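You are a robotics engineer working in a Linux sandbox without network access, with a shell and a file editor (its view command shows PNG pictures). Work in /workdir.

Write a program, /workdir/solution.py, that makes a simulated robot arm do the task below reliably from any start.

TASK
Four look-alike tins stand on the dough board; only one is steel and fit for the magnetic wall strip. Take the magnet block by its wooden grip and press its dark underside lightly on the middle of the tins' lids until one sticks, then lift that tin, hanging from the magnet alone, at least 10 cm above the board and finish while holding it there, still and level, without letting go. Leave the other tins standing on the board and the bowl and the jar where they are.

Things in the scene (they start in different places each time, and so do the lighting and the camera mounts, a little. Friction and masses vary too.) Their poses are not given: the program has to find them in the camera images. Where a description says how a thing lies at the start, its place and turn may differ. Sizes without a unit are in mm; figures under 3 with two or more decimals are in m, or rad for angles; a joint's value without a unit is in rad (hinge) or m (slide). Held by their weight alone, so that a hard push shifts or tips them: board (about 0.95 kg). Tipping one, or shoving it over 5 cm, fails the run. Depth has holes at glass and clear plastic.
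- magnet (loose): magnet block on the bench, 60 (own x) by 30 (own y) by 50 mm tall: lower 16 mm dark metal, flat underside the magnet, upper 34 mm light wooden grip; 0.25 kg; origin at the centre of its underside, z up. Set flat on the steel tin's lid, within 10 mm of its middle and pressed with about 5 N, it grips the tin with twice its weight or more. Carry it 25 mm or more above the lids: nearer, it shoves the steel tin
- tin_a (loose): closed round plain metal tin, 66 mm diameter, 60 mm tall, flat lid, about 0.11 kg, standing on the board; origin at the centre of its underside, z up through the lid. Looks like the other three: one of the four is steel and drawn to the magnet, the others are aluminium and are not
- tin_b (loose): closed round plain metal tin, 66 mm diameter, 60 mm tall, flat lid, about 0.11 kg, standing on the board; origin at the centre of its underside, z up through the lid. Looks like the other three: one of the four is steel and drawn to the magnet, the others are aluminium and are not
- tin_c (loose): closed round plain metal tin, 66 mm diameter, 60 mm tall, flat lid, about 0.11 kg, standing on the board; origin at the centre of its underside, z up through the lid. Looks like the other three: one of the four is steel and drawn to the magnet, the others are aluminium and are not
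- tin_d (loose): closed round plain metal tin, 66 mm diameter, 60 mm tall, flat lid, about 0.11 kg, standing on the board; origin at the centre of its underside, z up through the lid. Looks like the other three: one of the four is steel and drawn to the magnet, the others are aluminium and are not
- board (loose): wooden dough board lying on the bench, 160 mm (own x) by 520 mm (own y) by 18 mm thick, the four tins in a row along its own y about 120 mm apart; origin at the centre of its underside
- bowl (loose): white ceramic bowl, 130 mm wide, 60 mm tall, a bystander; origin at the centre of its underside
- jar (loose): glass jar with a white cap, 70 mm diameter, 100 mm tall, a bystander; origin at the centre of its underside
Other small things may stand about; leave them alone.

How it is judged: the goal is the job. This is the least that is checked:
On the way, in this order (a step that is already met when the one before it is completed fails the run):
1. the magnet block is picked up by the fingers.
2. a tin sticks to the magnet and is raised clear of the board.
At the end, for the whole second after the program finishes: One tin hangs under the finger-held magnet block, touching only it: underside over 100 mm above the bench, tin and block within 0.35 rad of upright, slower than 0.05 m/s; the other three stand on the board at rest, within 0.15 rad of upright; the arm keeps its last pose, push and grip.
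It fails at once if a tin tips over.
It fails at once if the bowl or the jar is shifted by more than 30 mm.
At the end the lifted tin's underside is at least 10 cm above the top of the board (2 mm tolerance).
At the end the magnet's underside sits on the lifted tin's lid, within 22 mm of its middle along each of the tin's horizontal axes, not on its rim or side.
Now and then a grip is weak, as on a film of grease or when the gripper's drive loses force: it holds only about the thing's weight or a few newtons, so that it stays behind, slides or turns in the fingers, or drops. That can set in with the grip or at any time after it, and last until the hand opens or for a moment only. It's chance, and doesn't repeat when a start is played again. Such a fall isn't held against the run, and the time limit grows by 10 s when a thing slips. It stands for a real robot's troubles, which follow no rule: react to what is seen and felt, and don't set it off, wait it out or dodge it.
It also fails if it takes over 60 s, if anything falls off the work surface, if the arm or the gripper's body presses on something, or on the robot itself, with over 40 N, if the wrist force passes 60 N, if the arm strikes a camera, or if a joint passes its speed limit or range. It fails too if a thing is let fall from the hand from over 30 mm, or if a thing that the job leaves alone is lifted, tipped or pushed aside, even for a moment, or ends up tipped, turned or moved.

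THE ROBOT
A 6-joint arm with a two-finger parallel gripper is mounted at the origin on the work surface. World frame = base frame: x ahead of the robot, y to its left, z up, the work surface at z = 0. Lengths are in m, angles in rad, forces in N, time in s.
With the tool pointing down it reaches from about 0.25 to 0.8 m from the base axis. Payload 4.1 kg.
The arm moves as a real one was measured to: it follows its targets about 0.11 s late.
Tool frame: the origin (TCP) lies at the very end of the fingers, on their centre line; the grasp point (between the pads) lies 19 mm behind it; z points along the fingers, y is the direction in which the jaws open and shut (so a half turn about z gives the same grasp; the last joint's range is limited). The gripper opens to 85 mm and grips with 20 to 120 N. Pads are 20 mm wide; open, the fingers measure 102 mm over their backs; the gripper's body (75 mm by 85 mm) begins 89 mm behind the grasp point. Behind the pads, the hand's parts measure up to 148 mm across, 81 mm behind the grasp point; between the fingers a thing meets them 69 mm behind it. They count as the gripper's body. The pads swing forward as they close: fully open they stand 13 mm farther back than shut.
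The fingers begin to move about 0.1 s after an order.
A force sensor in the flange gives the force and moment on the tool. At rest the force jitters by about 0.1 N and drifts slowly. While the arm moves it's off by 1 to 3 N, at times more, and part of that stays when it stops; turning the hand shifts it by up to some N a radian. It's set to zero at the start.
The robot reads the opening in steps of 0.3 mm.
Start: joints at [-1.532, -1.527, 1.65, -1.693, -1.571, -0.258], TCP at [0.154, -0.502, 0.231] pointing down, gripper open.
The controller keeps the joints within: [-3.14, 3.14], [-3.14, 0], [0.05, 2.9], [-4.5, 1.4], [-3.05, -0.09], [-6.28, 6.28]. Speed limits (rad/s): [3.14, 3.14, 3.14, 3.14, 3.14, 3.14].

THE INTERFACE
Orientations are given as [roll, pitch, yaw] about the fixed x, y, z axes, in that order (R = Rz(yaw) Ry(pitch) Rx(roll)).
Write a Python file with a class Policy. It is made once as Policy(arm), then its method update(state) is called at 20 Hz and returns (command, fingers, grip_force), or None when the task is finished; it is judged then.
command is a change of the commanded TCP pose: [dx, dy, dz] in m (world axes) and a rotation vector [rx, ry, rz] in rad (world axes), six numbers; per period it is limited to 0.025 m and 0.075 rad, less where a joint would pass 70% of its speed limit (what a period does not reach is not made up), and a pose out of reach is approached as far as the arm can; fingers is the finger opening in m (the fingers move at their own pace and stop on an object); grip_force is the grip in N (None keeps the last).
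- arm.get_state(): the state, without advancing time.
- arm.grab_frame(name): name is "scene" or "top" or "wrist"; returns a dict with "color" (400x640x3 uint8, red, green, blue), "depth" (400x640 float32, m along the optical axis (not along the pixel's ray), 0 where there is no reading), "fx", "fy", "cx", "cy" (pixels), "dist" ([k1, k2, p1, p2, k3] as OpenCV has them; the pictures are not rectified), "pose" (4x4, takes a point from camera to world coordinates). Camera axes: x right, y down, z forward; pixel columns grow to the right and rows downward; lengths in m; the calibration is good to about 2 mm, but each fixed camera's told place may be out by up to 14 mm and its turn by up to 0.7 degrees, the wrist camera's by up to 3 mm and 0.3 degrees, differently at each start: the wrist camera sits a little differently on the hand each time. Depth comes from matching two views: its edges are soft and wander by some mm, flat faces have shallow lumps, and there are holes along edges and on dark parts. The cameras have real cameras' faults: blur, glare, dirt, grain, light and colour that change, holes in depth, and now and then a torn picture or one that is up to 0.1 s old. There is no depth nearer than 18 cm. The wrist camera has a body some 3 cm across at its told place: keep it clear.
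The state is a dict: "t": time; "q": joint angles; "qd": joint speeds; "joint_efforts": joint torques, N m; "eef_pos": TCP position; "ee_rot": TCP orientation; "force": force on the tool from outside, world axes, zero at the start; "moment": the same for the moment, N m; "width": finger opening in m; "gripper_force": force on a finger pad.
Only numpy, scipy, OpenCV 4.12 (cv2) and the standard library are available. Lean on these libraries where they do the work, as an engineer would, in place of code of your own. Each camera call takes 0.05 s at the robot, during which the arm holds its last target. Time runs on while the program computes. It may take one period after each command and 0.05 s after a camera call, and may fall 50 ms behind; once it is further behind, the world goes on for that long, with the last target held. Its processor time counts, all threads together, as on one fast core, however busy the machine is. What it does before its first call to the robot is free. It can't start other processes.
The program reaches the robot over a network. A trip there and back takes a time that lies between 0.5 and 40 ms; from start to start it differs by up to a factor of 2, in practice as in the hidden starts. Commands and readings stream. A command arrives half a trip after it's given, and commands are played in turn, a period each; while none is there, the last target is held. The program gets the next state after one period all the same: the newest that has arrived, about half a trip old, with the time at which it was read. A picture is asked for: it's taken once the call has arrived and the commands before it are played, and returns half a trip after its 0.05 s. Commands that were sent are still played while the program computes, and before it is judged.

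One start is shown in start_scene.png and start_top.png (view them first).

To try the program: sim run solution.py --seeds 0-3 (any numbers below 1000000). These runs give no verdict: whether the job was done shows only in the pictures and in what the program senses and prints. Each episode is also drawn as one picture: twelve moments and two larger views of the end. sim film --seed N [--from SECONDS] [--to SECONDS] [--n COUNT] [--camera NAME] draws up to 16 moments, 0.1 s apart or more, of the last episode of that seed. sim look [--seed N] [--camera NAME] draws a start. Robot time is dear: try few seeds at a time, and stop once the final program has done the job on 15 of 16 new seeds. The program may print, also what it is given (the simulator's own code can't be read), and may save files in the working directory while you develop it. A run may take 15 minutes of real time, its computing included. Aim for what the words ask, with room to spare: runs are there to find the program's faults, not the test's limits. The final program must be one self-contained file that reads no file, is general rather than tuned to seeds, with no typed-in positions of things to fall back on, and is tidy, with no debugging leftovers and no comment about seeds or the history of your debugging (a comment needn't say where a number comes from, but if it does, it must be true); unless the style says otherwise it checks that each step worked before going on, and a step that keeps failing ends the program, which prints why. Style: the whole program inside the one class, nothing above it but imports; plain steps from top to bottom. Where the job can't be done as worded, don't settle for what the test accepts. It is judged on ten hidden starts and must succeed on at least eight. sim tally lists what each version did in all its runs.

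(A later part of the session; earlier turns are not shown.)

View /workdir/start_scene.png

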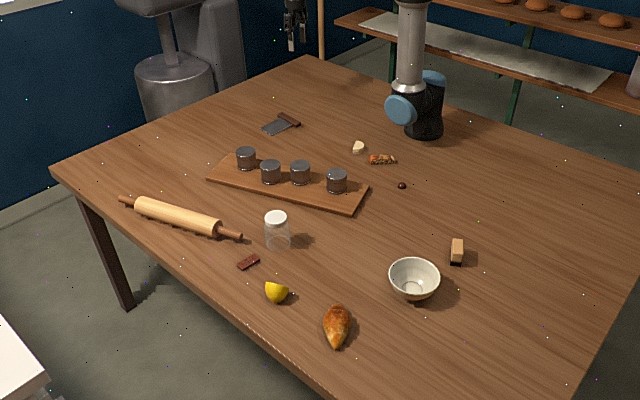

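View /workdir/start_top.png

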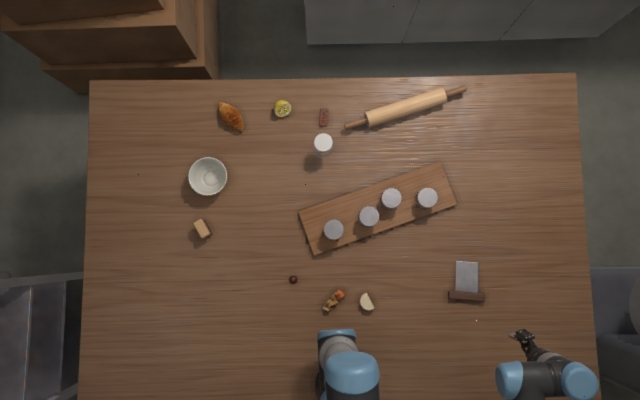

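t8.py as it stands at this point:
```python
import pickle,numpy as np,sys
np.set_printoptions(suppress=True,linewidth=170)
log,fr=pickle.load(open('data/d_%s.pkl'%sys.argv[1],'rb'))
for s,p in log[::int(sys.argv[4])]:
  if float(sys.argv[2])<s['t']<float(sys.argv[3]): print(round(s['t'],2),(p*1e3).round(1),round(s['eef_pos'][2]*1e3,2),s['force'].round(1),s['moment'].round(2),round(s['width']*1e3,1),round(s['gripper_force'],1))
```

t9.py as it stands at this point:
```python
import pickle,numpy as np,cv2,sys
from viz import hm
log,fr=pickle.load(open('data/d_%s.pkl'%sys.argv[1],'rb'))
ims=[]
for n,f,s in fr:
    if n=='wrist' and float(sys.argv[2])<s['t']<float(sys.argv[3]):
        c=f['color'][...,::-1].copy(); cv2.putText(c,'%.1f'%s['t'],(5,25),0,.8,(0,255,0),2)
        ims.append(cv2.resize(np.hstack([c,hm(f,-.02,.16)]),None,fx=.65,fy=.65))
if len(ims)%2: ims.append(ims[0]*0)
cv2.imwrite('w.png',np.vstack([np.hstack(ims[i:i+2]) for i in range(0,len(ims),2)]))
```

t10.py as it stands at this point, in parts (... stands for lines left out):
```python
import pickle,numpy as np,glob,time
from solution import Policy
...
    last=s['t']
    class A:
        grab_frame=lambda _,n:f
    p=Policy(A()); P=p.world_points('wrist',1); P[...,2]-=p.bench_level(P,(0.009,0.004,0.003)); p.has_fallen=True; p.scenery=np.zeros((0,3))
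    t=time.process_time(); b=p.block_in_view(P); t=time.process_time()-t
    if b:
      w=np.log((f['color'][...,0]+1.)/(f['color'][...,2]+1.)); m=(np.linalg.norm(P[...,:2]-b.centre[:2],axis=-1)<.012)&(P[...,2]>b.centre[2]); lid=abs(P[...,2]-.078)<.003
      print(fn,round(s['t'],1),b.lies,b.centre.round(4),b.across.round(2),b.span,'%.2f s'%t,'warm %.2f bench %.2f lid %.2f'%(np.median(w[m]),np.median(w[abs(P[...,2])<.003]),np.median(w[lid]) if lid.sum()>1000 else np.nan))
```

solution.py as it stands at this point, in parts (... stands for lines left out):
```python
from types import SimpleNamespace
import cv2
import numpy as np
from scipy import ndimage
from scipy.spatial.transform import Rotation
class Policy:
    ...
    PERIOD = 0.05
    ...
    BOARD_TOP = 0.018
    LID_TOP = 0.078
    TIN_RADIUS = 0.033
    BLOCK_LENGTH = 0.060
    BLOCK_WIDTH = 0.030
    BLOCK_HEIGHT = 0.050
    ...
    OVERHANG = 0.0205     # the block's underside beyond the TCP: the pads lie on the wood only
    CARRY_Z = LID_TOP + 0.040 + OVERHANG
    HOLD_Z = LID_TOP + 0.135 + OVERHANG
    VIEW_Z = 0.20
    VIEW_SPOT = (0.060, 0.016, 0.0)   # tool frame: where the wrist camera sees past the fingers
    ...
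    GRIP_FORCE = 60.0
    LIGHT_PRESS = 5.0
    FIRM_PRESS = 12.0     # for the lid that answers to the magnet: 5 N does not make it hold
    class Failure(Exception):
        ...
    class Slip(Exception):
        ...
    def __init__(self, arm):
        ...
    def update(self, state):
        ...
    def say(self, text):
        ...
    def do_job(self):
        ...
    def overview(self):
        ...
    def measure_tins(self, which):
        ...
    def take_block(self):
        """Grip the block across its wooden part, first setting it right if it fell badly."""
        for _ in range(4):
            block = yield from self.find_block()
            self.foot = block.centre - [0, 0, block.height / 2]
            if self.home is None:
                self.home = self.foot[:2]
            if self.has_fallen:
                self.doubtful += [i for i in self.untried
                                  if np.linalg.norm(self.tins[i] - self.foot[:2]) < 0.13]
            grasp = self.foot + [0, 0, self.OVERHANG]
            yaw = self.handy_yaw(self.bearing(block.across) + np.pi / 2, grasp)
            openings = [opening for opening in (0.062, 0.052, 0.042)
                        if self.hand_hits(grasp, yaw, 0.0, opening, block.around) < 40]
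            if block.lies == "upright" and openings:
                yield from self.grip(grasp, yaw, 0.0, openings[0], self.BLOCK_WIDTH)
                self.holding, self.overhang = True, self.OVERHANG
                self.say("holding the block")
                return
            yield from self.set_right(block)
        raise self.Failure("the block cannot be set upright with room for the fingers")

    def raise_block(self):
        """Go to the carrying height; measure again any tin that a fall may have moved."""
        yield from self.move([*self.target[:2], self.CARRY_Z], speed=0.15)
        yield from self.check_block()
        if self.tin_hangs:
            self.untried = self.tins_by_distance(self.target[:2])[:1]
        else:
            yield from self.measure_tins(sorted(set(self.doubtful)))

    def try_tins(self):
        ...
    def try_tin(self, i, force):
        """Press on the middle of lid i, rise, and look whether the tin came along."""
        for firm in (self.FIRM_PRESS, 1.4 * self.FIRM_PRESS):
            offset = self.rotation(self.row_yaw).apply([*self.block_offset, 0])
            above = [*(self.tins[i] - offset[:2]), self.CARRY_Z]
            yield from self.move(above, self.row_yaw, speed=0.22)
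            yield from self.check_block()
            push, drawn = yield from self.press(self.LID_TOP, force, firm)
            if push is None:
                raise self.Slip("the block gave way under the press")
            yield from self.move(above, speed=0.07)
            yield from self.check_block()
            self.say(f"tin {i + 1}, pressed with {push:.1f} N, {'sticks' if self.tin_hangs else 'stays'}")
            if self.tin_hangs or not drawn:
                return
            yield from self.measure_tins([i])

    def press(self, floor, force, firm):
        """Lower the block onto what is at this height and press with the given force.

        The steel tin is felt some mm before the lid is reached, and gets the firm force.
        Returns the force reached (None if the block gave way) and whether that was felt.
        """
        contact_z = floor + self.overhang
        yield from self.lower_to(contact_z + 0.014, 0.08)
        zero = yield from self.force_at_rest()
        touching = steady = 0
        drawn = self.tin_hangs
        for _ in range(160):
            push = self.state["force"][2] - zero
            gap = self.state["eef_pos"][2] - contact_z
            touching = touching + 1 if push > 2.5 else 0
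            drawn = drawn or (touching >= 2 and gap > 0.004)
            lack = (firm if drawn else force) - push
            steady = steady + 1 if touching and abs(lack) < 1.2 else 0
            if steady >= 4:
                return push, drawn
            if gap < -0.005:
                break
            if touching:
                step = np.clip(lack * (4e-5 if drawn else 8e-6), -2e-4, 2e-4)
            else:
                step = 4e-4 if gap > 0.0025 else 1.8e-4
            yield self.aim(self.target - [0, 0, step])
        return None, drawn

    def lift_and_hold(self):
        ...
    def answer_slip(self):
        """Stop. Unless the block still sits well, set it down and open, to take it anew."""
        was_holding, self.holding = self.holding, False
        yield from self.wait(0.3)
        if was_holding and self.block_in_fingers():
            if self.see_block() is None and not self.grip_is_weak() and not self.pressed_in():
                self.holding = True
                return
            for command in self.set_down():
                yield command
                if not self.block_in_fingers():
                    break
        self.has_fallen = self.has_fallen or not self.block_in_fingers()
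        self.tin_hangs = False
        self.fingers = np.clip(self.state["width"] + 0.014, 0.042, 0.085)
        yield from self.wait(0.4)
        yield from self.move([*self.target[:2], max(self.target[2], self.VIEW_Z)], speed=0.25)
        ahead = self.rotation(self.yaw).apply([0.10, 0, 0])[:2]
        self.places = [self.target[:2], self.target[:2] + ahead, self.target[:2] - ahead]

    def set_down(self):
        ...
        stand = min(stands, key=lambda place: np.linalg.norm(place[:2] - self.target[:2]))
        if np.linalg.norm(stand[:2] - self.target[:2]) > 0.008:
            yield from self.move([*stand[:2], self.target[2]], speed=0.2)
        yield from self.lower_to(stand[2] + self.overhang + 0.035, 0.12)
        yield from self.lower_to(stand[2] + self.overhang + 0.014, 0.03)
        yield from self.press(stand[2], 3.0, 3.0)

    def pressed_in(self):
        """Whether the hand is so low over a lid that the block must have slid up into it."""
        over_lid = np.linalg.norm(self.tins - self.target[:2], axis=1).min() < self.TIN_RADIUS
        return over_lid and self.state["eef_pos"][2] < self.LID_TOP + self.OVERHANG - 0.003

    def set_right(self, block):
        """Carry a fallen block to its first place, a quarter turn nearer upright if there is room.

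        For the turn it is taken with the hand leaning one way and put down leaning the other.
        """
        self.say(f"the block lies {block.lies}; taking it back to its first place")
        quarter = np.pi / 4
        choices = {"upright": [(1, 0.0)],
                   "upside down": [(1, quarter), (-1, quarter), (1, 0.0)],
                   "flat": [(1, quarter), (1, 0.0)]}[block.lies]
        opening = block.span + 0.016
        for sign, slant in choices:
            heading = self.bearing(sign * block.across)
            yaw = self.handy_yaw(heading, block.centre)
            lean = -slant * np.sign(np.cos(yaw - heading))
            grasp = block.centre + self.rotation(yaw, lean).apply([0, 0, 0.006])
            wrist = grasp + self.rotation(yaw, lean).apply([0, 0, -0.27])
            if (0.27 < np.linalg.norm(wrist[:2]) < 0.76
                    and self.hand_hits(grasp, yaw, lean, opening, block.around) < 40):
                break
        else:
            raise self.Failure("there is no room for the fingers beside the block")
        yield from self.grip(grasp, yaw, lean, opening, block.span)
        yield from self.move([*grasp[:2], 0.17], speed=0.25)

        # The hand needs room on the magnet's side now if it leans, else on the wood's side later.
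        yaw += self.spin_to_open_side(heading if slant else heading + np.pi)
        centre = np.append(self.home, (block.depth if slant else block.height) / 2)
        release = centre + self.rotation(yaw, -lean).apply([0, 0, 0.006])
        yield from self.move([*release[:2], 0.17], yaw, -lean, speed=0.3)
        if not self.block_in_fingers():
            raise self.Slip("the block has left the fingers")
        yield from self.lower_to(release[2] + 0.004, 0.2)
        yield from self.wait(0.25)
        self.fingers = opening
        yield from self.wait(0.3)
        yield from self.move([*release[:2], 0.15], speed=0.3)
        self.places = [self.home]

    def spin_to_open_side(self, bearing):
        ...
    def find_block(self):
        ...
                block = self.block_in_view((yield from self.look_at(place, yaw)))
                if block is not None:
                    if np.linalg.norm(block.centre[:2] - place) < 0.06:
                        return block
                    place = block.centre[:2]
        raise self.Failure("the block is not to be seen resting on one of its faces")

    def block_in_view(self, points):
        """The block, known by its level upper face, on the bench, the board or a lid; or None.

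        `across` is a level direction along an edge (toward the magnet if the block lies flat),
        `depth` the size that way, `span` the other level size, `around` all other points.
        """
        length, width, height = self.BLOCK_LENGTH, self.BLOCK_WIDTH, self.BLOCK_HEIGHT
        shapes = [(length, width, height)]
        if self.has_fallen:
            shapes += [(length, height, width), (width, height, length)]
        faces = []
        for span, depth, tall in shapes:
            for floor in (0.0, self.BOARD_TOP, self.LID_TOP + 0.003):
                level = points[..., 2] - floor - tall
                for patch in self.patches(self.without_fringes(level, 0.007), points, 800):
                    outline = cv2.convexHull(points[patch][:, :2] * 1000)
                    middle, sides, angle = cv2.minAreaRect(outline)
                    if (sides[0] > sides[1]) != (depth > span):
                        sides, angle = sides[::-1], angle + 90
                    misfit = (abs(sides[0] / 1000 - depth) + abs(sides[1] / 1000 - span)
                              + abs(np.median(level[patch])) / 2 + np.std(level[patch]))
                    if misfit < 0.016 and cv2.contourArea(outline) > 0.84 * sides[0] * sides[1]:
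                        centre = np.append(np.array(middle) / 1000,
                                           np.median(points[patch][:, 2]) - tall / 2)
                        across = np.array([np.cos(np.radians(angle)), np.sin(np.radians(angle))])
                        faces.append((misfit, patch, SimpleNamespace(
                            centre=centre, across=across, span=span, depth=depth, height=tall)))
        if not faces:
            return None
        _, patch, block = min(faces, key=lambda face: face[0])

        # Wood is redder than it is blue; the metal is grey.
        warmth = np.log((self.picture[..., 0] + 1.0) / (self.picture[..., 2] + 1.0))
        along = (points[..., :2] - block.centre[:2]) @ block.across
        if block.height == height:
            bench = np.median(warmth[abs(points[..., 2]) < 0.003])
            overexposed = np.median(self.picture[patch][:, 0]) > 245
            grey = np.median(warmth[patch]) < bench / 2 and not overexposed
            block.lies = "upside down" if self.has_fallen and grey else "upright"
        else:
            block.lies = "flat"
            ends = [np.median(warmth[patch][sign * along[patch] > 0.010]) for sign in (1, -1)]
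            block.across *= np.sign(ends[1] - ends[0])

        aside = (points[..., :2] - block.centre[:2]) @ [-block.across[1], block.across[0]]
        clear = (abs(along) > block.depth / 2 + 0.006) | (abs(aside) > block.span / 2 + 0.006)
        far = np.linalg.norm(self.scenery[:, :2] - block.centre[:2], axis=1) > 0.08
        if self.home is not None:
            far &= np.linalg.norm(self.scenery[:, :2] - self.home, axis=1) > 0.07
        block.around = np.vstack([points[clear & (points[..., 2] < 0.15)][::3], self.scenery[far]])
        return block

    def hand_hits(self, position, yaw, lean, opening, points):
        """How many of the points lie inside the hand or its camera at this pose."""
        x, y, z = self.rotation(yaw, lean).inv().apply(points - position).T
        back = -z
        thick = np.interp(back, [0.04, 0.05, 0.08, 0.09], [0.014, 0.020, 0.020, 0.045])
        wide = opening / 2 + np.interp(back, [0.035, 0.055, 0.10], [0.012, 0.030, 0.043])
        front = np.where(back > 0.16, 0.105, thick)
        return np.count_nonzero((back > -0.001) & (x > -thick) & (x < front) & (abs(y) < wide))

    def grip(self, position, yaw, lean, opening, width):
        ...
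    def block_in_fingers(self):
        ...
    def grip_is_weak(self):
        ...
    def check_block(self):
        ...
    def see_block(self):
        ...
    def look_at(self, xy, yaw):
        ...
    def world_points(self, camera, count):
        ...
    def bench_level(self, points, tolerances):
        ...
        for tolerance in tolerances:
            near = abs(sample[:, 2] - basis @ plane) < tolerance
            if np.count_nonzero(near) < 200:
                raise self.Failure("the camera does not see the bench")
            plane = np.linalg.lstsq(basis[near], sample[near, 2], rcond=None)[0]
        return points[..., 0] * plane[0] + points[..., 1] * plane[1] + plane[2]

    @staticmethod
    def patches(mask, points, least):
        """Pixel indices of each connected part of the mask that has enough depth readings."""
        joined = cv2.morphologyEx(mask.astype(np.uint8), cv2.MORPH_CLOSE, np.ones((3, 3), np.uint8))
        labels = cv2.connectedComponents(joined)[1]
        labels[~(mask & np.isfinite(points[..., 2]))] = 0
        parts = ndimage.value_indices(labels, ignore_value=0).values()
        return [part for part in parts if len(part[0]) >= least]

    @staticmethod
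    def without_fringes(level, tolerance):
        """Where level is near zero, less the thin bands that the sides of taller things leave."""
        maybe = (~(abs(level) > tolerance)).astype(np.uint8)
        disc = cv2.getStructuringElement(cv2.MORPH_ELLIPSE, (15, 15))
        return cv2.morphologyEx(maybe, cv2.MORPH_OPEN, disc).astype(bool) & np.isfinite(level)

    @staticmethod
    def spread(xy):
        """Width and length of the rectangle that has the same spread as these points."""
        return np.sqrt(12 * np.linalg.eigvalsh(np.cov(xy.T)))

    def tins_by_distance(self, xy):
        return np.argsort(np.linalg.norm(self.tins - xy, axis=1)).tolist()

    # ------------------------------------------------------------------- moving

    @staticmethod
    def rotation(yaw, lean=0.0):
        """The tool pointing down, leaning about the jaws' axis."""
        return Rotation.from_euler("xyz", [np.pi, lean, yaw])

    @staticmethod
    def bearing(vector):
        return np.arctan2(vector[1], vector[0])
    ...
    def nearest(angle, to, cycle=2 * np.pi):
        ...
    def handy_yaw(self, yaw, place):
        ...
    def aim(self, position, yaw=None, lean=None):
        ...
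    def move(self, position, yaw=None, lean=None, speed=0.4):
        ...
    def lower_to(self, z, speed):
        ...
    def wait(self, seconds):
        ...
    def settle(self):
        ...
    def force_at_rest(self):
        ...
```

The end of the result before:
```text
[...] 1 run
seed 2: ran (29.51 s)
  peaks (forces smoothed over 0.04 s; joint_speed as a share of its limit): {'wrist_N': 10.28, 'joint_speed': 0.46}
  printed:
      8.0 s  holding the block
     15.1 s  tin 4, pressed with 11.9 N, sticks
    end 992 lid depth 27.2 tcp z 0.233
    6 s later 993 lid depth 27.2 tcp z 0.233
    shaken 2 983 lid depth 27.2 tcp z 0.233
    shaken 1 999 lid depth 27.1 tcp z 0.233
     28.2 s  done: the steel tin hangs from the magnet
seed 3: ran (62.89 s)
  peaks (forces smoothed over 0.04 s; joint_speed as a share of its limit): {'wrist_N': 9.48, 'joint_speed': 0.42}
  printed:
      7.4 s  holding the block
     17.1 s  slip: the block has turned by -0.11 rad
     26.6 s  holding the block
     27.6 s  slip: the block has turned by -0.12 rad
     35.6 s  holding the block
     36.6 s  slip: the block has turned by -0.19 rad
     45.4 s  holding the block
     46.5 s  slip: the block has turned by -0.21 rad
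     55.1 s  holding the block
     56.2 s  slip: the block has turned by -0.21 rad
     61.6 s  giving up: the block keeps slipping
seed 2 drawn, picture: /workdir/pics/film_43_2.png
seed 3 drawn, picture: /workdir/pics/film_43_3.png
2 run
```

```bash
cd /workdir; sim film --seed 3 --from 10.5 --to 28 --n 16 --camera wrist; cp pics/part_*_3.png a.png; ls -t pics | head -3
```

View /workdir/a.png

View /workdir/pics/film_43_3.png

```text
picture: /workdir/pics/part_4_3.png
part_4_3.png
film_43_3.png
film_43_2.png
```

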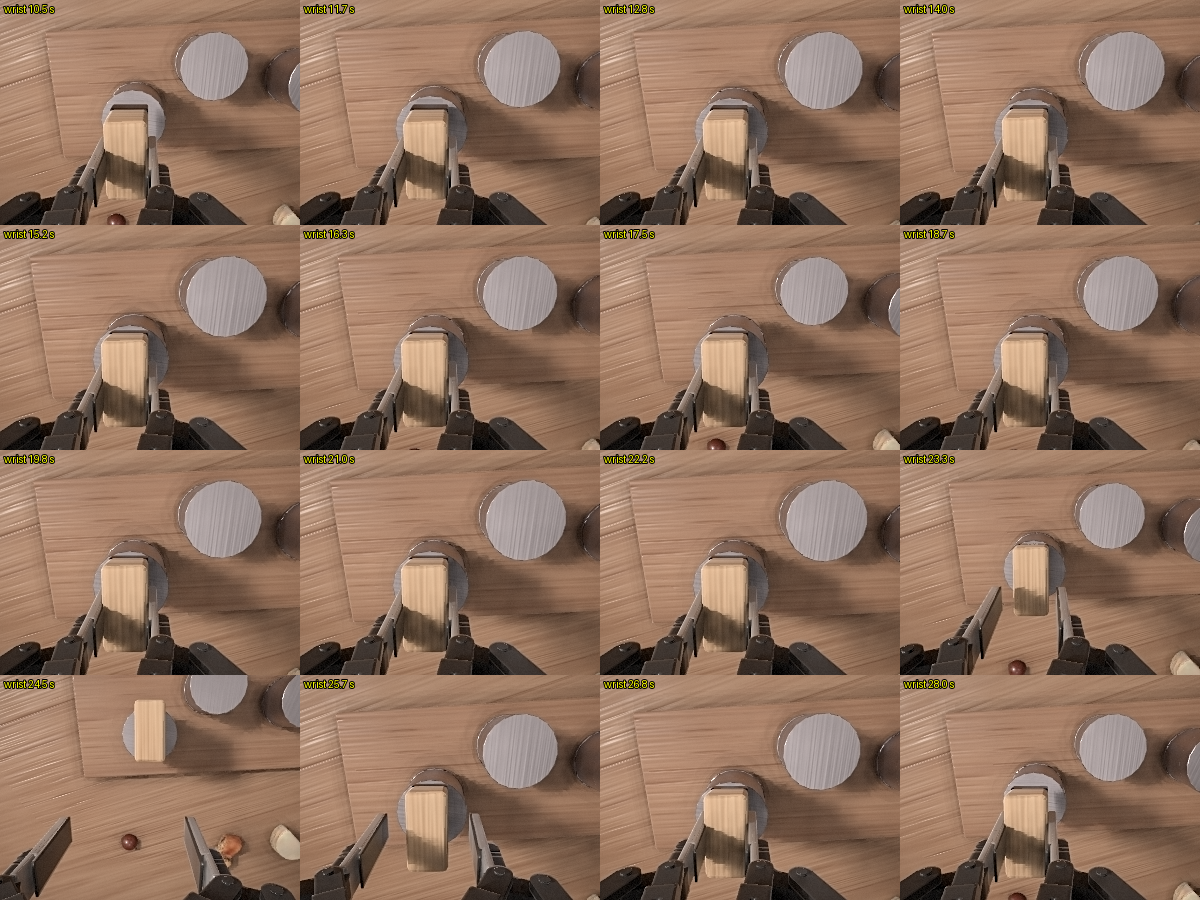

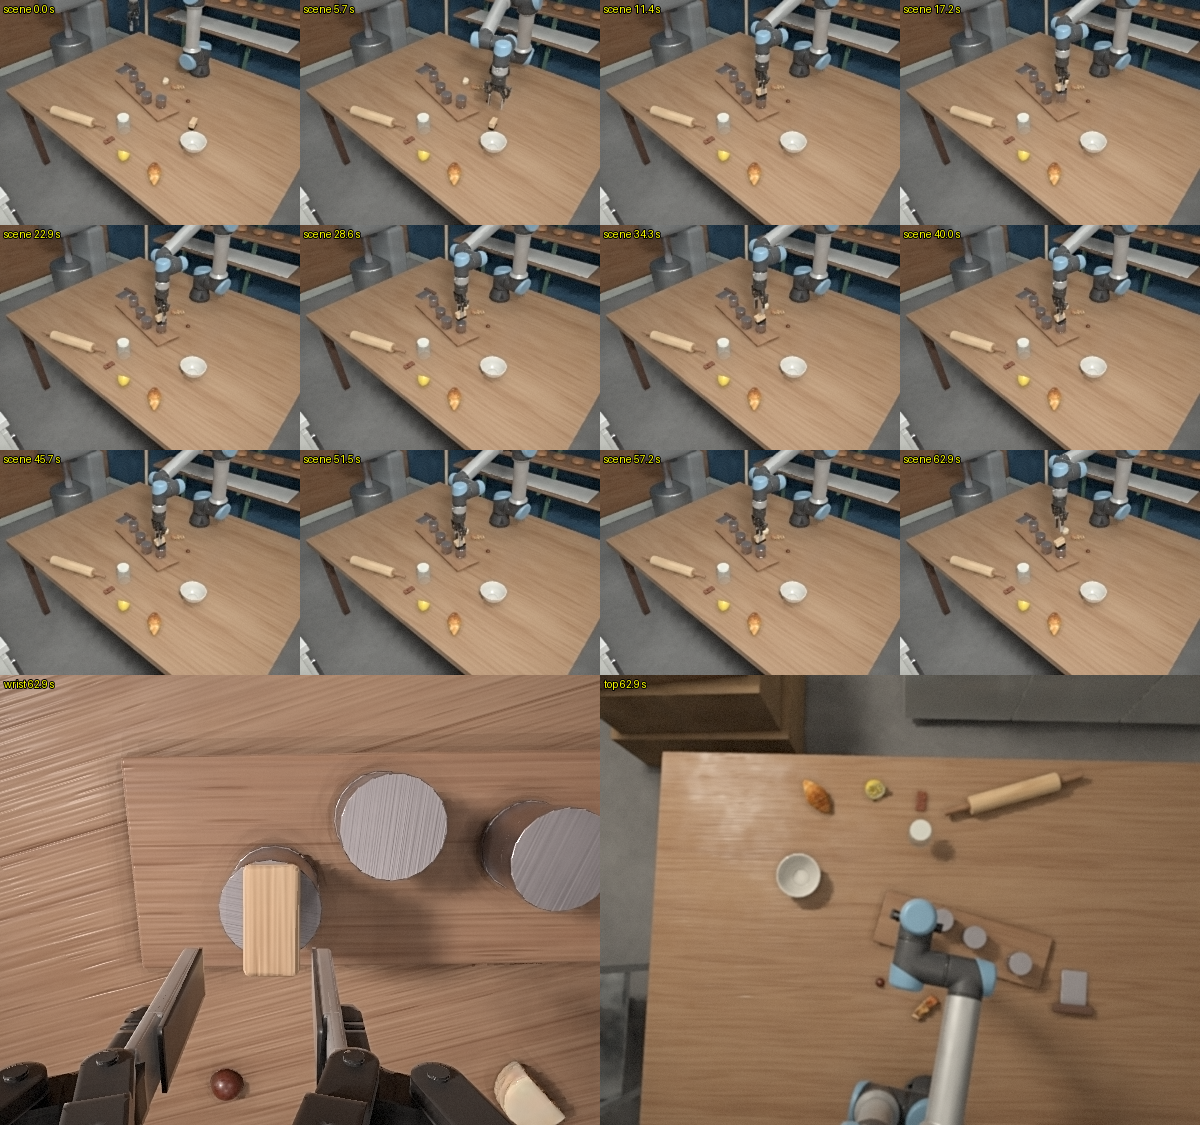

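```bash
cd /workdir; python3 - <<'E'
s=open('solution.py').read()
def r(a,b):
    global s
    assert s.count(a)==1,a
    s=s.replace(a,b)
r("""            grasp = self.foot + [0, 0, self.OVERHANG]
            yaw = self.handy_yaw(self.bearing(block.across) + np.pi / 2, grasp)
""","""            # On the steel tin the block can sit cocked; the hand then leans to take it square.
            yaw = self.handy_yaw(self.bearing(block.across) + np.pi / 2, self.foot)
            slope = block.slope @ [np.cos(yaw), np.sin(yaw)]
            lean = -np.arctan(slope) if abs(slope) > 0.05 else 0.0
            grasp = (self.foot + [0, 0, block.height]
                     + self.rotation(yaw, lean).apply([0, 0, block.height - self.OVERHANG]))
""")
r("self.hand_hits(grasp, yaw, 0.0, opening, block.around) < 40]","self.hand_hits(grasp, yaw, lean, opening, block.around) < 40]")
r("self.grip(grasp, yaw, 0.0, openings[0]","self.grip(grasp, yaw, lean, openings[0]")
r("self.move([*self.target[:2], self.CARRY_Z], speed=0.15)","self.move([*self.target[:2], self.CARRY_Z], lean=0.0, speed=0.15)")
a=s.index("    def block_in_view("); b=s.index("        # Wood is redder")
s=s[:a]+'''    def block_in_view(self, points):
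        """The block, known by its upper face, on the bench, the board or a lid; or None.

        `across` is a level direction along an edge (toward the magnet if the block lies flat),
        `depth` the size that way, `span` the other level size, `around` all other points.
        """
        length, width, height = self.BLOCK_LENGTH, self.BLOCK_WIDTH, self.BLOCK_HEIGHT
        shapes = [(length, width, height)]
        if self.has_fallen:
            shapes += [(length, height, width), (width, height, length)]
        faces = [self.fit_face(points, patch, span, depth, tall)
                 for span, depth, tall in shapes
                 for floor in (0.0, self.BOARD_TOP, self.LID_TOP, self.LID_TOP + 0.007)
                 for patch in self.patches(self.at_height(points, floor + tall), points, 800)]
        block = min(faces, key=lambda face: face.misfit, default=None)
        if block is None or block.misfit > 0.014:
            return None
        patch = block.patch

'''+s[b:]
r("""    def hand_hits(""",'''    @staticmethod
    def fit_face(points, patch, span, depth, height):
        """Take this patch for the top of a box of this size: its pose, and how badly it fits."""
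        face = points[patch]
        outline = cv2.convexHull(face[:, :2] * 1000)
        middle, sides, angle = cv2.minAreaRect(outline)
        if (sides[0] > sides[1]) != (depth > span):
            sides, angle = sides[::-1], angle + 90
        middle, angle = np.array(middle) / 1000, np.radians(angle)
        basis = np.column_stack([face[:, :2] - middle, np.ones(len(face))])
        plane = np.linalg.lstsq(basis, face[:, 2], rcond=None)[0]
        misfit = (abs(sides[0] / 1000 - depth) + abs(sides[1] / 1000 - span)
                  + np.std(face[:, 2] - basis @ plane))
        if cv2.contourArea(outline) < 0.84 * sides[0] * sides[1]:
            misfit = np.inf
        return SimpleNamespace(misfit=misfit, patch=patch, span=span, depth=depth, height=height,
                               centre=np.append(middle, plane[2] - height / 2), slope=plane[:2],
                               across=np.array([np.cos(angle), np.sin(angle)]))

    def hand_hits(''')
a=s.index("    def without_fringes("); b=s.index("        disc = ")
s=s[:a]+'''    def at_height(points, height):
        """The pixels near this height, less the thin bands that the sides of taller things leave."""
        maybe = (~(abs(points[..., 2] - height) > 0.007)).astype(np.uint8)
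'''+s[b:]
r(".astype(bool) & np.isfinite(level)",".astype(bool) & np.isfinite(points[..., 2])")
open('solution.py','w').write(s)
E
sed -i "s/b.span,'%.2f s'%t/b.span,b.slope.round(3),round(b.misfit*1e3,1),'%.2f s'%t/" t10.py; python3 t10.py | cut -c1-110
cat > tilttail.py <<'E'

Base2=Policy
class Policy(Base2):
    first=True; pressed=False
    def grip(s,position,yaw,lean,opening,width):
        print('   grip lean %.2f'%lean, position.round(4))
        if s.first: lean={438076:.16,450175:-.14}[s.id]; s.first=False
        yield from super().grip(position,yaw,lean,opening,width)
    def press(s,*a):
        r=yield from super().press(*a); s.pressed=True; return r
    def see_block(s):
        r=super().see_block()
        if not s.pressed: s.block_offset=(0,0); s.overhang=.023; return None
        return r
E
cat solution.py devtail.py tilttail.py > tilt.py; sim run tilt.py --seeds 2-3
```

```text
data/d_414419.pkl 4.8 upright [0.5071 0.361  0.0247] [0.25 0.97] 0.06 [0.005 0.012] 2.7 0.05 s warm 0.34 bench
data/d_414419.pkl 10.7 flat [0.4899 0.3297 0.0145] [0.1 1. ] 0.06 [0.    0.004] 1.9 0.05 s warm 0.35 bench 0.4
data/d_414419.pkl 20.8 upright [0.5067 0.3586 0.0246] [-0.5   0.87] 0.06 [-0.004 -0.008] 2.7 0.06 s warm 0.36 
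data/d_419634.pkl 5.9 upright [0.4048 0.442  0.0248] [-0.47  0.88] 0.06 [-0.004  0.001] 1.4 0.05 s warm 0.51 b
data/d_422331.pkl 3.9 upright [0.4716 0.2729 0.0244] [0.29 0.96] 0.06 [-0.011  0.049] 4.1 0.06 s warm 0.58 ben
data/d_422331.pkl 5.2 upright [0.4712 0.2739 0.0246] [0.31 0.95] 0.06 [0.    0.003] 2.8 0.05 s warm 0.57 bench
data/d_422331.pkl 21.2 upright [0.6313 0.1807 0.1023] [0.51 0.86] 0.06 [-0.002 -0.002] 1.7 0.06 s warm 0.57 be
data/d_422331.pkl 25.6 upright [0.6315 0.1806 0.1023] [0.51 0.86] 0.06 [ 0. -0.] 2.4 0.06 s warm 0.58 bench 0.
data/d_426387.pkl 5.5 upright [0.4593 0.4261 0.0246] [-0.41  0.91] 0.06 [-0.005  0.011] 2.2 0.05 s warm 0.65 b
data/d_433741.pkl 5.6 upright [0.4571 0.3736 0.0248] [-0.62  0.79] 0.06 [-0.005  0.007] 2.9 0.05 s warm 0.55 b
data/d_438076.pkl 5.1 upright [0.544  0.3079 0.0249] [-0.49  0.87] 0.06 [-0.009  0.012] 2.9 0.06 s warm 0.58 b
data/d_439218.pkl 5.2 upright [0.4086 0.4608 0.0246] [-0.86  0.51] 0.06 [-0.017  0.015] 1.9 0.05 s warm 0.58 b
data/d_439218.pkl 12.2 upright [0.4109 0.4601 0.0247] [-0.85  0.53] 0.06 [-0.009  0.012] 3.1 0.05 s warm 0.39 
data/d_447034.pkl 5.0 upright [0.4402 0.313  0.0247] [-0.15  0.99] 0.06 [0.002 0.021] 2.0 0.05 s warm 0.34 ben
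data/d_450175.pkl 5.0 upright [0.5237 0.3013 0.0246] [-0.22  0.98] 0.06 [0.001 0.01 ] 1.6 0.06 s warm 0.57 ben
data/d_450175.pkl 17.9 upright [0.506  0.0508 0.1026] [0.28 0.96] 0.06 [-0.003  0.002] 1.9 0.05 s warm 0.56 be
data/d_455564.pkl 4.8 upright [0.361  0.2865 0.0246] [0.37 0.93] 0.06 [0.003 0.005] 2.0 0.06 s warm 0.53 bench
data/d_455564.pkl 16.6 upright [0.5643 0.1385 0.1077] [0.03 1.  ] 0.06 [ 0.003 -0.027] 2.3 0.06 s warm 0.62 be
data/d_457370.pkl 4.8 upright [0.5149 0.4234 0.0248] [0.25 0.97] 0.06 [0.001 0.001] 1.8 0.05 s warm 0.61 bench
data/d_457370.pkl 17.3 flat [0.4893 0.1035 0.0326] [-0.42 -0.91] 0.06 [-0.003  0.004] 1.5 0.05 s warm 0.48 ben
data/d_457370.pkl 26.1 flat [0.5149 0.4233 0.0147] [ 0.33 -0.95] 0.06 [-0.002  0.001] 2.0 0.05 s warm 0.48 ben
data/d_457370.pkl 35.2 upright [0.5134 0.4153 0.0247] [-0.07  1.  ] 0.06 [-0.009 -0.002] 2.9 0.06 s warm 0.60 
data/d_461201.pkl 4.7 upright [0.4373 0.3453 0.0246] [0.19 0.98] 0.06 [-0.004  0.001] 1.8 0.06 s warm 0.61 ben
data/d_461201.pkl 11.6 flat [0.4778 0.183  0.0146] [0.37 0.93] 0.06 [-0.003 -0.007] 2.0 0.05 s warm 0.57 bench
data/d_461201.pkl 12.4 flat [0.4783 0.1826 0.0146] [0.38 0.92] 0.06 [ 0.002 -0.004] 2.4 0.05 s warm 0.58 bench
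data/d_461201.pkl 22.3 upright [0.4348 0.3418 0.0245] [-0.22  0.98] 0.06 [ 0.006 -0.007] 2.9 0.06 s warm 0.60 
data/e_419634.pkl 5.8 upright [0.4047 0.4415 0.0248] [-0.47  0.88] 0.06 [-0.004  0.008] 2.2 0.05 s warm 0.49 b
data/e_419634.pkl 6.7 upright [0.4036 0.4412 0.0248] [-0.47  0.88] 0.06 [-0.001  0.005] 2.6 0.06 s warm 0.51 b
data/e_438076.pkl 5.3 upright [0.5446 0.306  0.0249] [-0.5   0.87] 0.06 [-0.006  0.006] 1.9 0.05 s warm 0.37 b
data/e_438076.pkl 6.2 upright [0.5445 0.305  0.0249] [-0.49  0.87] 0.06 [-0.002  0.006] 2.0 0.05 s warm 0.37 b
data/e_447034.pkl 5.3 upright [0.4393 0.3111 0.0247] [-0.15  0.99] 0.06 [-0.006  0.008] 2.0 0.05 s warm 0.22 b
data/e_447034.pkl 6.2 upright [0.4393 0.3115 0.0247] [-0.15  0.99] 0.06 [-0.001  0.012] 2.2 0.05 s warm 0.20 b
seed 2: ran (23.5 s)
  peaks (forces smoothed over 0.04 s; joint_speed as a share of its limit): {'wrist_N': 10.35, 'joint_speed': 0.47}
  printed:
    id 438076
       grip lean 0.00 [0.544  0.308  0.0203]
      8.0 s  slip: the fingers did not close firmly on the block
       grip lean 0.00 [0.5442 0.3058 0.0204]
     13.3 s  holding the block
     20.4 s  tin 4, pressed with 11.8 N, sticks
     22.1 s  done: the steel tin hangs from the magnet
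seed 3: ran (52.18 s)
  peaks (forces smoothed over 0.04 s; joint_speed as a share of its limit): {'wrist_N': 14.7, 'joint_speed': 0.42}
  printed:
    id 450175
       grip lean 0.00 [0.5236 0.3011 0.0201]
      7.4 s  holding the block
         see 10.4 [0. 0.] 20.5 False the block has turned by -0.15 rad
         see 13.7 [0. 0.] 20.5 False the block has turned by -0.15 rad
         see 13.8 [0. 0.] 20.5 False the block has turned by -0.14 rad
         see 13.9 [0. 0.] 20.5 False the block has turned by -0.14 rad
     14.0 s  slip: the block has turned by -0.14 rad
         see 14.3 [0. 0.] 20.5 False the block has turned by -0.15 rad
       grip lean 0.20 [0.5086 0.056  0.1055]
     21.2 s  holding the block
         see 30.2 [6.3 0.3] 20.5 False the block has turned by -0.14 rad
         see 30.3 [6.3 0.3] 20.5 False the block has turned by -0.12 rad
         see 30.4 [6.3 0.3] 20.5 False the block has turned by -0.12 rad
     30.5 s  slip: the block has turned by -0.12 rad
         see 30.8 [6.3 0.3] 20.5 False the block has turned by -0.12 rad
       grip lean 0.20 [0.51   0.0553 0.1053]
     39.3 s  holding the block
     43.5 s  tin 4, pressed with 11.6 N, stays
     49.1 s  tin 4, pressed with 16.8 N, sticks
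     50.8 s  done: the steel tin hangs from the magnet
seed 2 drawn, picture: /workdir/pics/film_45_2.png
seed 3 drawn, picture: /workdir/pics/film_45_3.png
2 run
```

```bash
cd /workdir; python3 t8.py 438076 7.3 8.6 2; echo; python3 t8.py 450175 20.5 30.5 5; python3 t10.py | grep 450175; python3 t9.py 450175 15 45
```

View /workdir/w.png

```text
7.38 [544.  308.   20.3] 20.45 [-0.9  2.4 -0.1] [ 0.11 -0.26  0.01] 61.9 0.0
7.48 [544.  308.   20.3] 20.36 [-1.2  2.6 -0.1] [ 0.1  -0.24 -0.  ] 61.9 0.0
7.58 [544.  308.   20.3] 20.35 [-1.   2.6 -0.2] [ 0.11 -0.26 -0.  ] 56.0 0.0
7.68 [544.  308.   20.3] 20.35 [-1.2  2.1 -0.1] [ 0.11 -0.24 -0.02] 41.1 0.0
7.78 [544.  308.   20.3] 20.73 [-5.   1.3  9.7] [-0.52  1.07 -0.01] 27.2 61.4
7.88 [544.  308.   20.3] 20.84 [-1.6  2.6  4.9] [-0.02  0.08 -0.  ] 27.2 60.9
7.98 [544.  308.   20.3] 20.82 [-1.2  2.8  4.6] [0.01 0.   0.03] 27.2 61.0
8.08 [544.  308.   20.3] 20.53 [-0.9  3.6  0.2] [ 0.17 -0.37  0.02] 29.6 8.5
8.18 [544.  308.   20.3] 20.44 [-0.9  2.9  0.7] [ 0.15 -0.26  0.01] 29.6 7.7
8.28 [544.  308.   20.3] 20.43 [-0.9  3.3  0.7] [ 0.13 -0.26  0.01] 29.6 7.4
8.38 [544.  308.   20.3] 20.43 [-1.3  3.   0.9] [ 0.14 -0.25 -0.  ] 29.6 7.4
8.48 [544.  308.   20.3] 20.39 [-0.9  2.7  0. ] [ 0.11 -0.25  0.02] 35.7 0.0
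8.58 [544.  308.   20.3] 20.35 [-1.   2.9 -0.2] [ 0.11 -0.26 -0.  ] 43.4 0.0

20.64 [508.6  56.  105.5] 105.53 [-0.9 -0.1 -0.3] [-0.11 -0.31 -0.01] 61.9 0.0
20.89 [508.6  56.  105.5] 105.48 [-1.  -0.3 -0.5] [-0.12 -0.3   0.01] 41.1 0.0
21.14 [508.6  56.  105.5] 105.73 [-1.9 -0.4  3.4] [-0.19  0.05  0.02] 27.2 60.7
21.39 [508.6  56.  113.4] 106.05 [-0.2 -0.8 -4.4] [-0.21 -0.56  0.  ] 27.2 60.0
21.64 [508.6  56.  137.2] 124.06 [-1.2  0.5 -3.3] [-0.06 -0.14  0.01] 27.2 59.6
21.89 [508.6  56.  138.5] 138.09 [-1.  -0.  -3.6] [-0.    0.04 -0.01] 27.2 55.8
22.19 [504.1  57.3 138.5] 138.29 [-0.7 -0.1 -3.3] [-0.02 -0.03  0.01] 27.2 55.2
22.44 [501.3  58.1 138.5] 138.32 [-1.4  0.3 -3.4] [0.04 0.08 0.  ] 27.2 55.2
22.74 [501.3  58.1 131.1] 137.61 [-0.3 -0.  -2.3] [-0.01  0.02 -0.02] 27.2 55.2
22.99 [501.3  58.1 114. ] 123.78 [-0.9 -0.4 -3.1] [-0.01  0.03 -0.02] 27.2 55.2
23.24 [501.3  58.1 112.5] 112.66 [-0.7  1.  -3.1] [-0.01  0.02 -0.01] 27.2 55.2
23.49 [501.3  58.1 112.1] 112.3 [-0.6  0.2 -2.8] [-0.02  0.01  0.01] 27.2 55.2
23.74 [501.3  58.1 110.1] 111.13 [-1.1  0.8 -2.7] [0.01 0.03 0.01] 27.2 55.2
23.99 [501.3  58.1 108.5] 109.31 [-1.3  0.   1.2] [-0.09  0.    0.01] 27.2 55.1
24.24 [501.3  58.1 107.5] 108.49 [-1.2 -0.   5.1] [-0.2  -0.08  0.  ] 27.5 55.2
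24.49 [501.3  58.1 106.9] 107.85 [-0.8 -0.4  6.5] [-0.25 -0.17  0.01] 27.5 55.2
24.74 [501.3  58.1 106.4] 107.31 [-0.8 -0.8  6.5] [-0.24 -0.2  -0.01] 27.5 55.2
24.99 [501.3  58.1 105.7] 106.75 [-0.8 -0.   6. ] [-0.22 -0.2   0.  ] 27.5 55.2
25.24 [501.3  58.1 105.2] 106.15 [-0.5  0.3  6.2] [-0.21 -0.19  0.02] 27.5 55.2
25.49 [501.3  58.1 104.6] 105.58 [-0.4 -0.3  6.2] [-0.22 -0.21 -0.  ] 27.5 55.2
25.74 [501.3  58.1 104. ] 105.0 [-0.7 -0.3  6.5] [-0.23 -0.22 -0.  ] 27.5 55.2
25.99 [501.3  58.1 103.5] 104.45 [-0.3 -0.2  5.9] [-0.21 -0.22 -0.  ] 27.8 55.2
26.24 [501.3  58.1 102.8] 103.83 [-0.8 -0.2  6. ] [-0.2  -0.2   0.01] 27.8 55.2
26.49 [501.3  58.1 102.2] 103.19 [-0.2 -0.1  6.3] [-0.19 -0.22  0.  ] 27.8 55.2
26.74 [501.3  58.1 101.6] 102.58 [-0.4 -0.4  6. ] [-0.21 -0.22 -0.  ] 27.8 55.2
26.99 [501.3  58.1 101. ] 101.95 [ 0.3 -0.6  6.4] [-0.19 -0.21  0.  ] 27.8 55.2
27.24 [501.3  58.1 100.4] 101.36 [-0.1 -0.9  6.1] [-0.21 -0.24 -0.01] 27.8 55.2
27.49 [501.3  58.1  99.7] 100.74 [-0.6 -0.6  6. ] [-0.18 -0.22 -0.01] 27.8 55.2
27.74 [501.3  58.1  99. ] 100.05 [-0.1 -1.1  5.4] [-0.18 -0.22 -0.  ] 28.0 55.2
27.99 [501.3  58.1  98.3] 99.34 [-0.6 -1.6  6.2] [-0.19 -0.22 -0.01] 28.0 55.2
28.24 [501.3  58.1  97.7] 98.71 [-0.6 -1.4  6. ] [-0.18 -0.21 -0.02] 28.0 55.2
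28.49 [501.3  58.1  97.1] 98.09 [-0.2 -0.8  5.9] [-0.16 -0.22 -0.  ] 28.0 55.2
28.74 [501.3  58.1  96.5] 97.44 [-0.2 -0.7  6. ] [-0.16 -0.23 -0.  ] 28.0 55.2
28.99 [501.3  58.1  95.9] 96.95 [ 0.2 -0.6  8.3] [-0.21 -0.3   0.  ] 28.0 59.7
29.24 [501.3  58.1  99.5] 96.87 [ 0.7 -0.5  6. ] [-0.22 -0.5  -0.  ] 28.0 59.8
29.49 [501.3  58.1 115.6] 105.34 [-0.7  0.5 -4. ] [0.02 0.02 0.01] 28.0 59.3
29.74 [501.3  58.1 132. ] 121.6 [-1.1  0.4 -3.8] [-0.01  0.04  0.01] 28.0 59.3
29.99 [501.3  58.1 138.5] 136.16 [-0.9  0.  -2.7] [-0.02  0.03  0.01] 28.0 59.3
30.3 [501.3  58.1 138.5] 138.29 [-1.2 -0.3 -3.1] [-0.02  0.03 -0.  ] 28.0 59.3
data/d_450175.pkl 4.4 upright [0.5238 0.3012 0.0246] [-0.23  0.97] 0.06 [-0.002  0.009] 1.8 0.05 s warm 0.57 bench 0.63 lid nan
data/d_450175.pkl 18.8 upright [0.5131 0.0543 0.1097] [0.31 0.95] 0.06 [-0.192  0.07 ] 11.2 0.06 s warm 0.56 bench 0.62 lid 0.09
data/d_450175.pkl 36.9 upright [0.5147 0.0539 0.1095] [0.31 0.95] 0.06 [-0.185  0.076] 9.7 0.06 s warm 0.56 bench 0.62 lid 0.09
```

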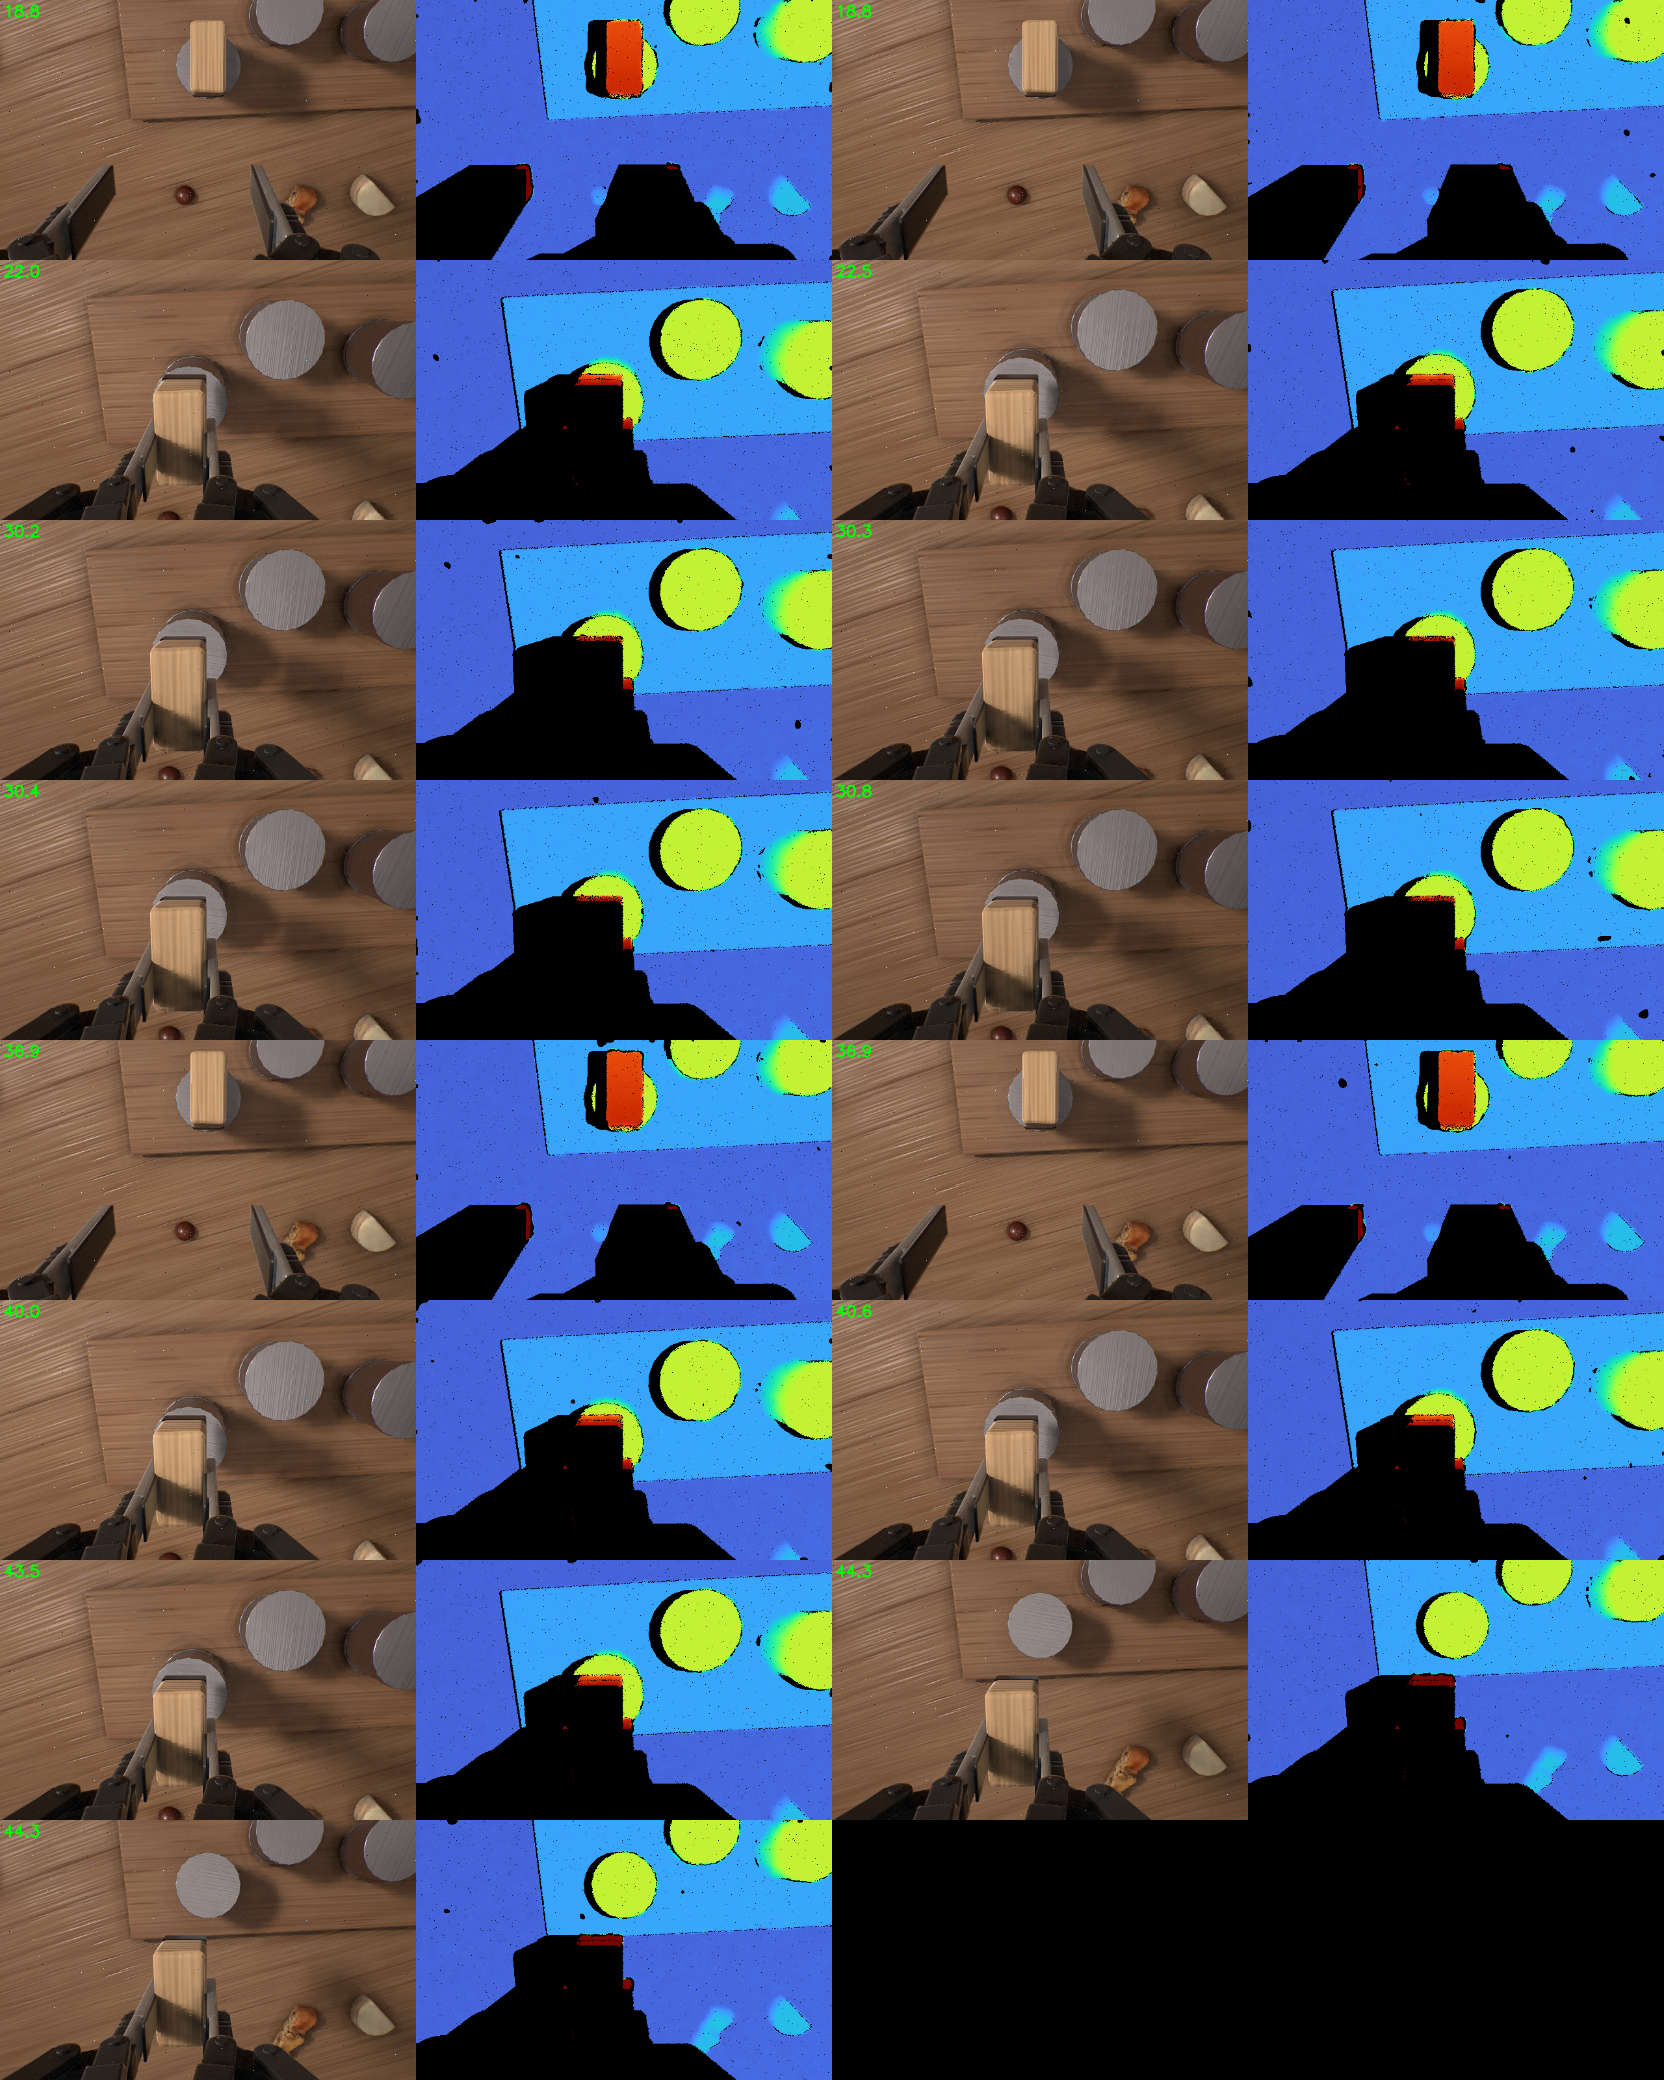

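```bash
cd /workdir; python3 - <<'E'
s=open('solution.py').read()
def r(a,b):
    global s
    assert s.count(a)==1,a
    s=s.replace(a,b)
r("""        faces = [self.fit_face(points, patch, span, depth, tall)
                 for span, depth, tall in shapes
                 for floor in (0.0, self.BOARD_TOP, self.LID_TOP, self.LID_TOP + 0.007)
                 for patch in self.patches(self.at_height(points, floor + tall), points, 800)]
""","""        floors = [(0.0, 0.007), (self.BOARD_TOP, 0.007), (self.LID_TOP + 0.005, 0.012)]
        faces = [self.fit_face(points, patch, span, depth, tall)
                 for span, depth, tall in shapes
                 for floor, leeway in floors
                 for patch in self.patches(self.at_height(points, floor + tall, leeway), points, 800)]
""")
r("def at_height(points, height):","def at_height(points, height, leeway):")
r("abs(points[..., 2] - height) > 0.007","abs(points[..., 2] - height) > leeway")
r("if gap < -0.005:","if gap < (0.001 if drawn else -0.005):")
r("""            if push is None:
""","""            if push is None:
                self.holding = False   # it rests on the lid, so the fingers may open
""")
r("""            yield from self.measure_tins([i])
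""","""            yield from self.measure_tins([i])
            force = firm
""")
r("""            if self.see_block() is None and not self.grip_is_weak() and not self.pressed_in():
""","""            # Lower than this it may have been pushed up into the hand, which is hard to see.
            aloft = self.state["eef_pos"][2] > self.LID_TOP + self.OVERHANG + 0.012
            if self.see_block() is None and aloft and not self.grip_is_weak():
""")
a=s.index("    def pressed_in("); b=s.index("    def set_right(")
s=s[:a]+s[b:]
open('solution.py','w').write(s)
E
python3 t10.py | grep -E "450175|422331|455564"| cut -c1-110; cat solution.py devtail.py tilttail.py > tilt.py; sim run tilt.py --seeds 2-3
```

```text
data/d_422331.pkl 3.9 upright [0.4716 0.2729 0.0244] [0.29 0.96] 0.06 [-0.011  0.049] 4.1 0.04 s warm 0.58 ben
data/d_422331.pkl 5.2 upright [0.4712 0.2739 0.0246] [0.31 0.95] 0.06 [0.    0.003] 2.8 0.04 s warm 0.57 bench
data/d_422331.pkl 21.2 upright [0.6313 0.1807 0.1023] [0.51 0.86] 0.06 [-0.002 -0.002] 1.7 0.05 s warm 0.57 be
data/d_422331.pkl 25.6 upright [0.6315 0.1806 0.1023] [0.51 0.86] 0.06 [ 0. -0.] 2.4 0.04 s warm 0.58 bench 0.
data/d_450175.pkl 4.4 upright [0.5238 0.3012 0.0246] [-0.23  0.97] 0.06 [-0.002  0.009] 1.8 0.04 s warm 0.57 b
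data/d_450175.pkl 18.8 upright [0.5165 0.0527 0.1085] [0.31 0.95] 0.06 [-0.19   0.086] 4.0 0.04 s warm 0.55 be
data/d_450175.pkl 36.9 upright [0.5178 0.0522 0.1084] [0.32 0.95] 0.06 [-0.186  0.091] 4.4 0.04 s warm 0.55 be
data/d_455564.pkl 4.8 upright [0.361  0.2865 0.0246] [0.37 0.93] 0.06 [0.003 0.005] 2.0 0.04 s warm 0.53 bench
data/d_455564.pkl 16.6 upright [0.5644 0.1383 0.1076] [0.03 1.  ] 0.06 [0.004 0.001] 3.6 0.04 s warm 0.62 benc
seed 2: ran (35.53 s)
  peaks (forces smoothed over 0.04 s; joint_speed as a share of its limit): {'wrist_N': 15.4, 'joint_speed': 0.47}
  printed:
    id 438076
       grip lean 0.00 [0.544  0.308  0.0203]
      8.0 s  holding the block
         see 11.7 [0. 0.] 22.2 False the block has turned by 0.13 rad
         see 14.8 [0. 0.] 22.3 False the block has turned by 0.13 rad
         see 14.9 [0. 0.] 22.3 False the block has turned by 0.14 rad
         see 15.0 [0. 0.] 22.2 False the block has turned by 0.14 rad
     15.2 s  slip: the block has turned by 0.14 rad
         see 15.4 [0. 0.] 22.1 False the block has turned by 0.16 rad
       grip lean -0.16 [ 0.5655 -0.092   0.1045]
     22.7 s  holding the block
     27.0 s  tin 4, pressed with 11.9 N, stays
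     32.5 s  tin 4, pressed with 16.5 N, sticks
     34.2 s  done: the steel tin hangs from the magnet
seed 3: ran (22.13 s)
  peaks (forces smoothed over 0.04 s; joint_speed as a share of its limit): {'wrist_N': 10.16, 'joint_speed': 0.42}
  printed:
    id 450175
       grip lean 0.00 [0.5236 0.3011 0.0201]
      7.4 s  slip: the fingers did not close firmly on the block
       grip lean 0.00 [0.5236 0.3012 0.0201]
     12.7 s  holding the block
     19.1 s  tin 4, pressed with 12.1 N, sticks
     20.8 s  done: the steel tin hangs from the magnet
seed 2 drawn, picture: /workdir/pics/film_47_2.png
seed 3 drawn, picture: /workdir/pics/film_47_3.png
2 run
```

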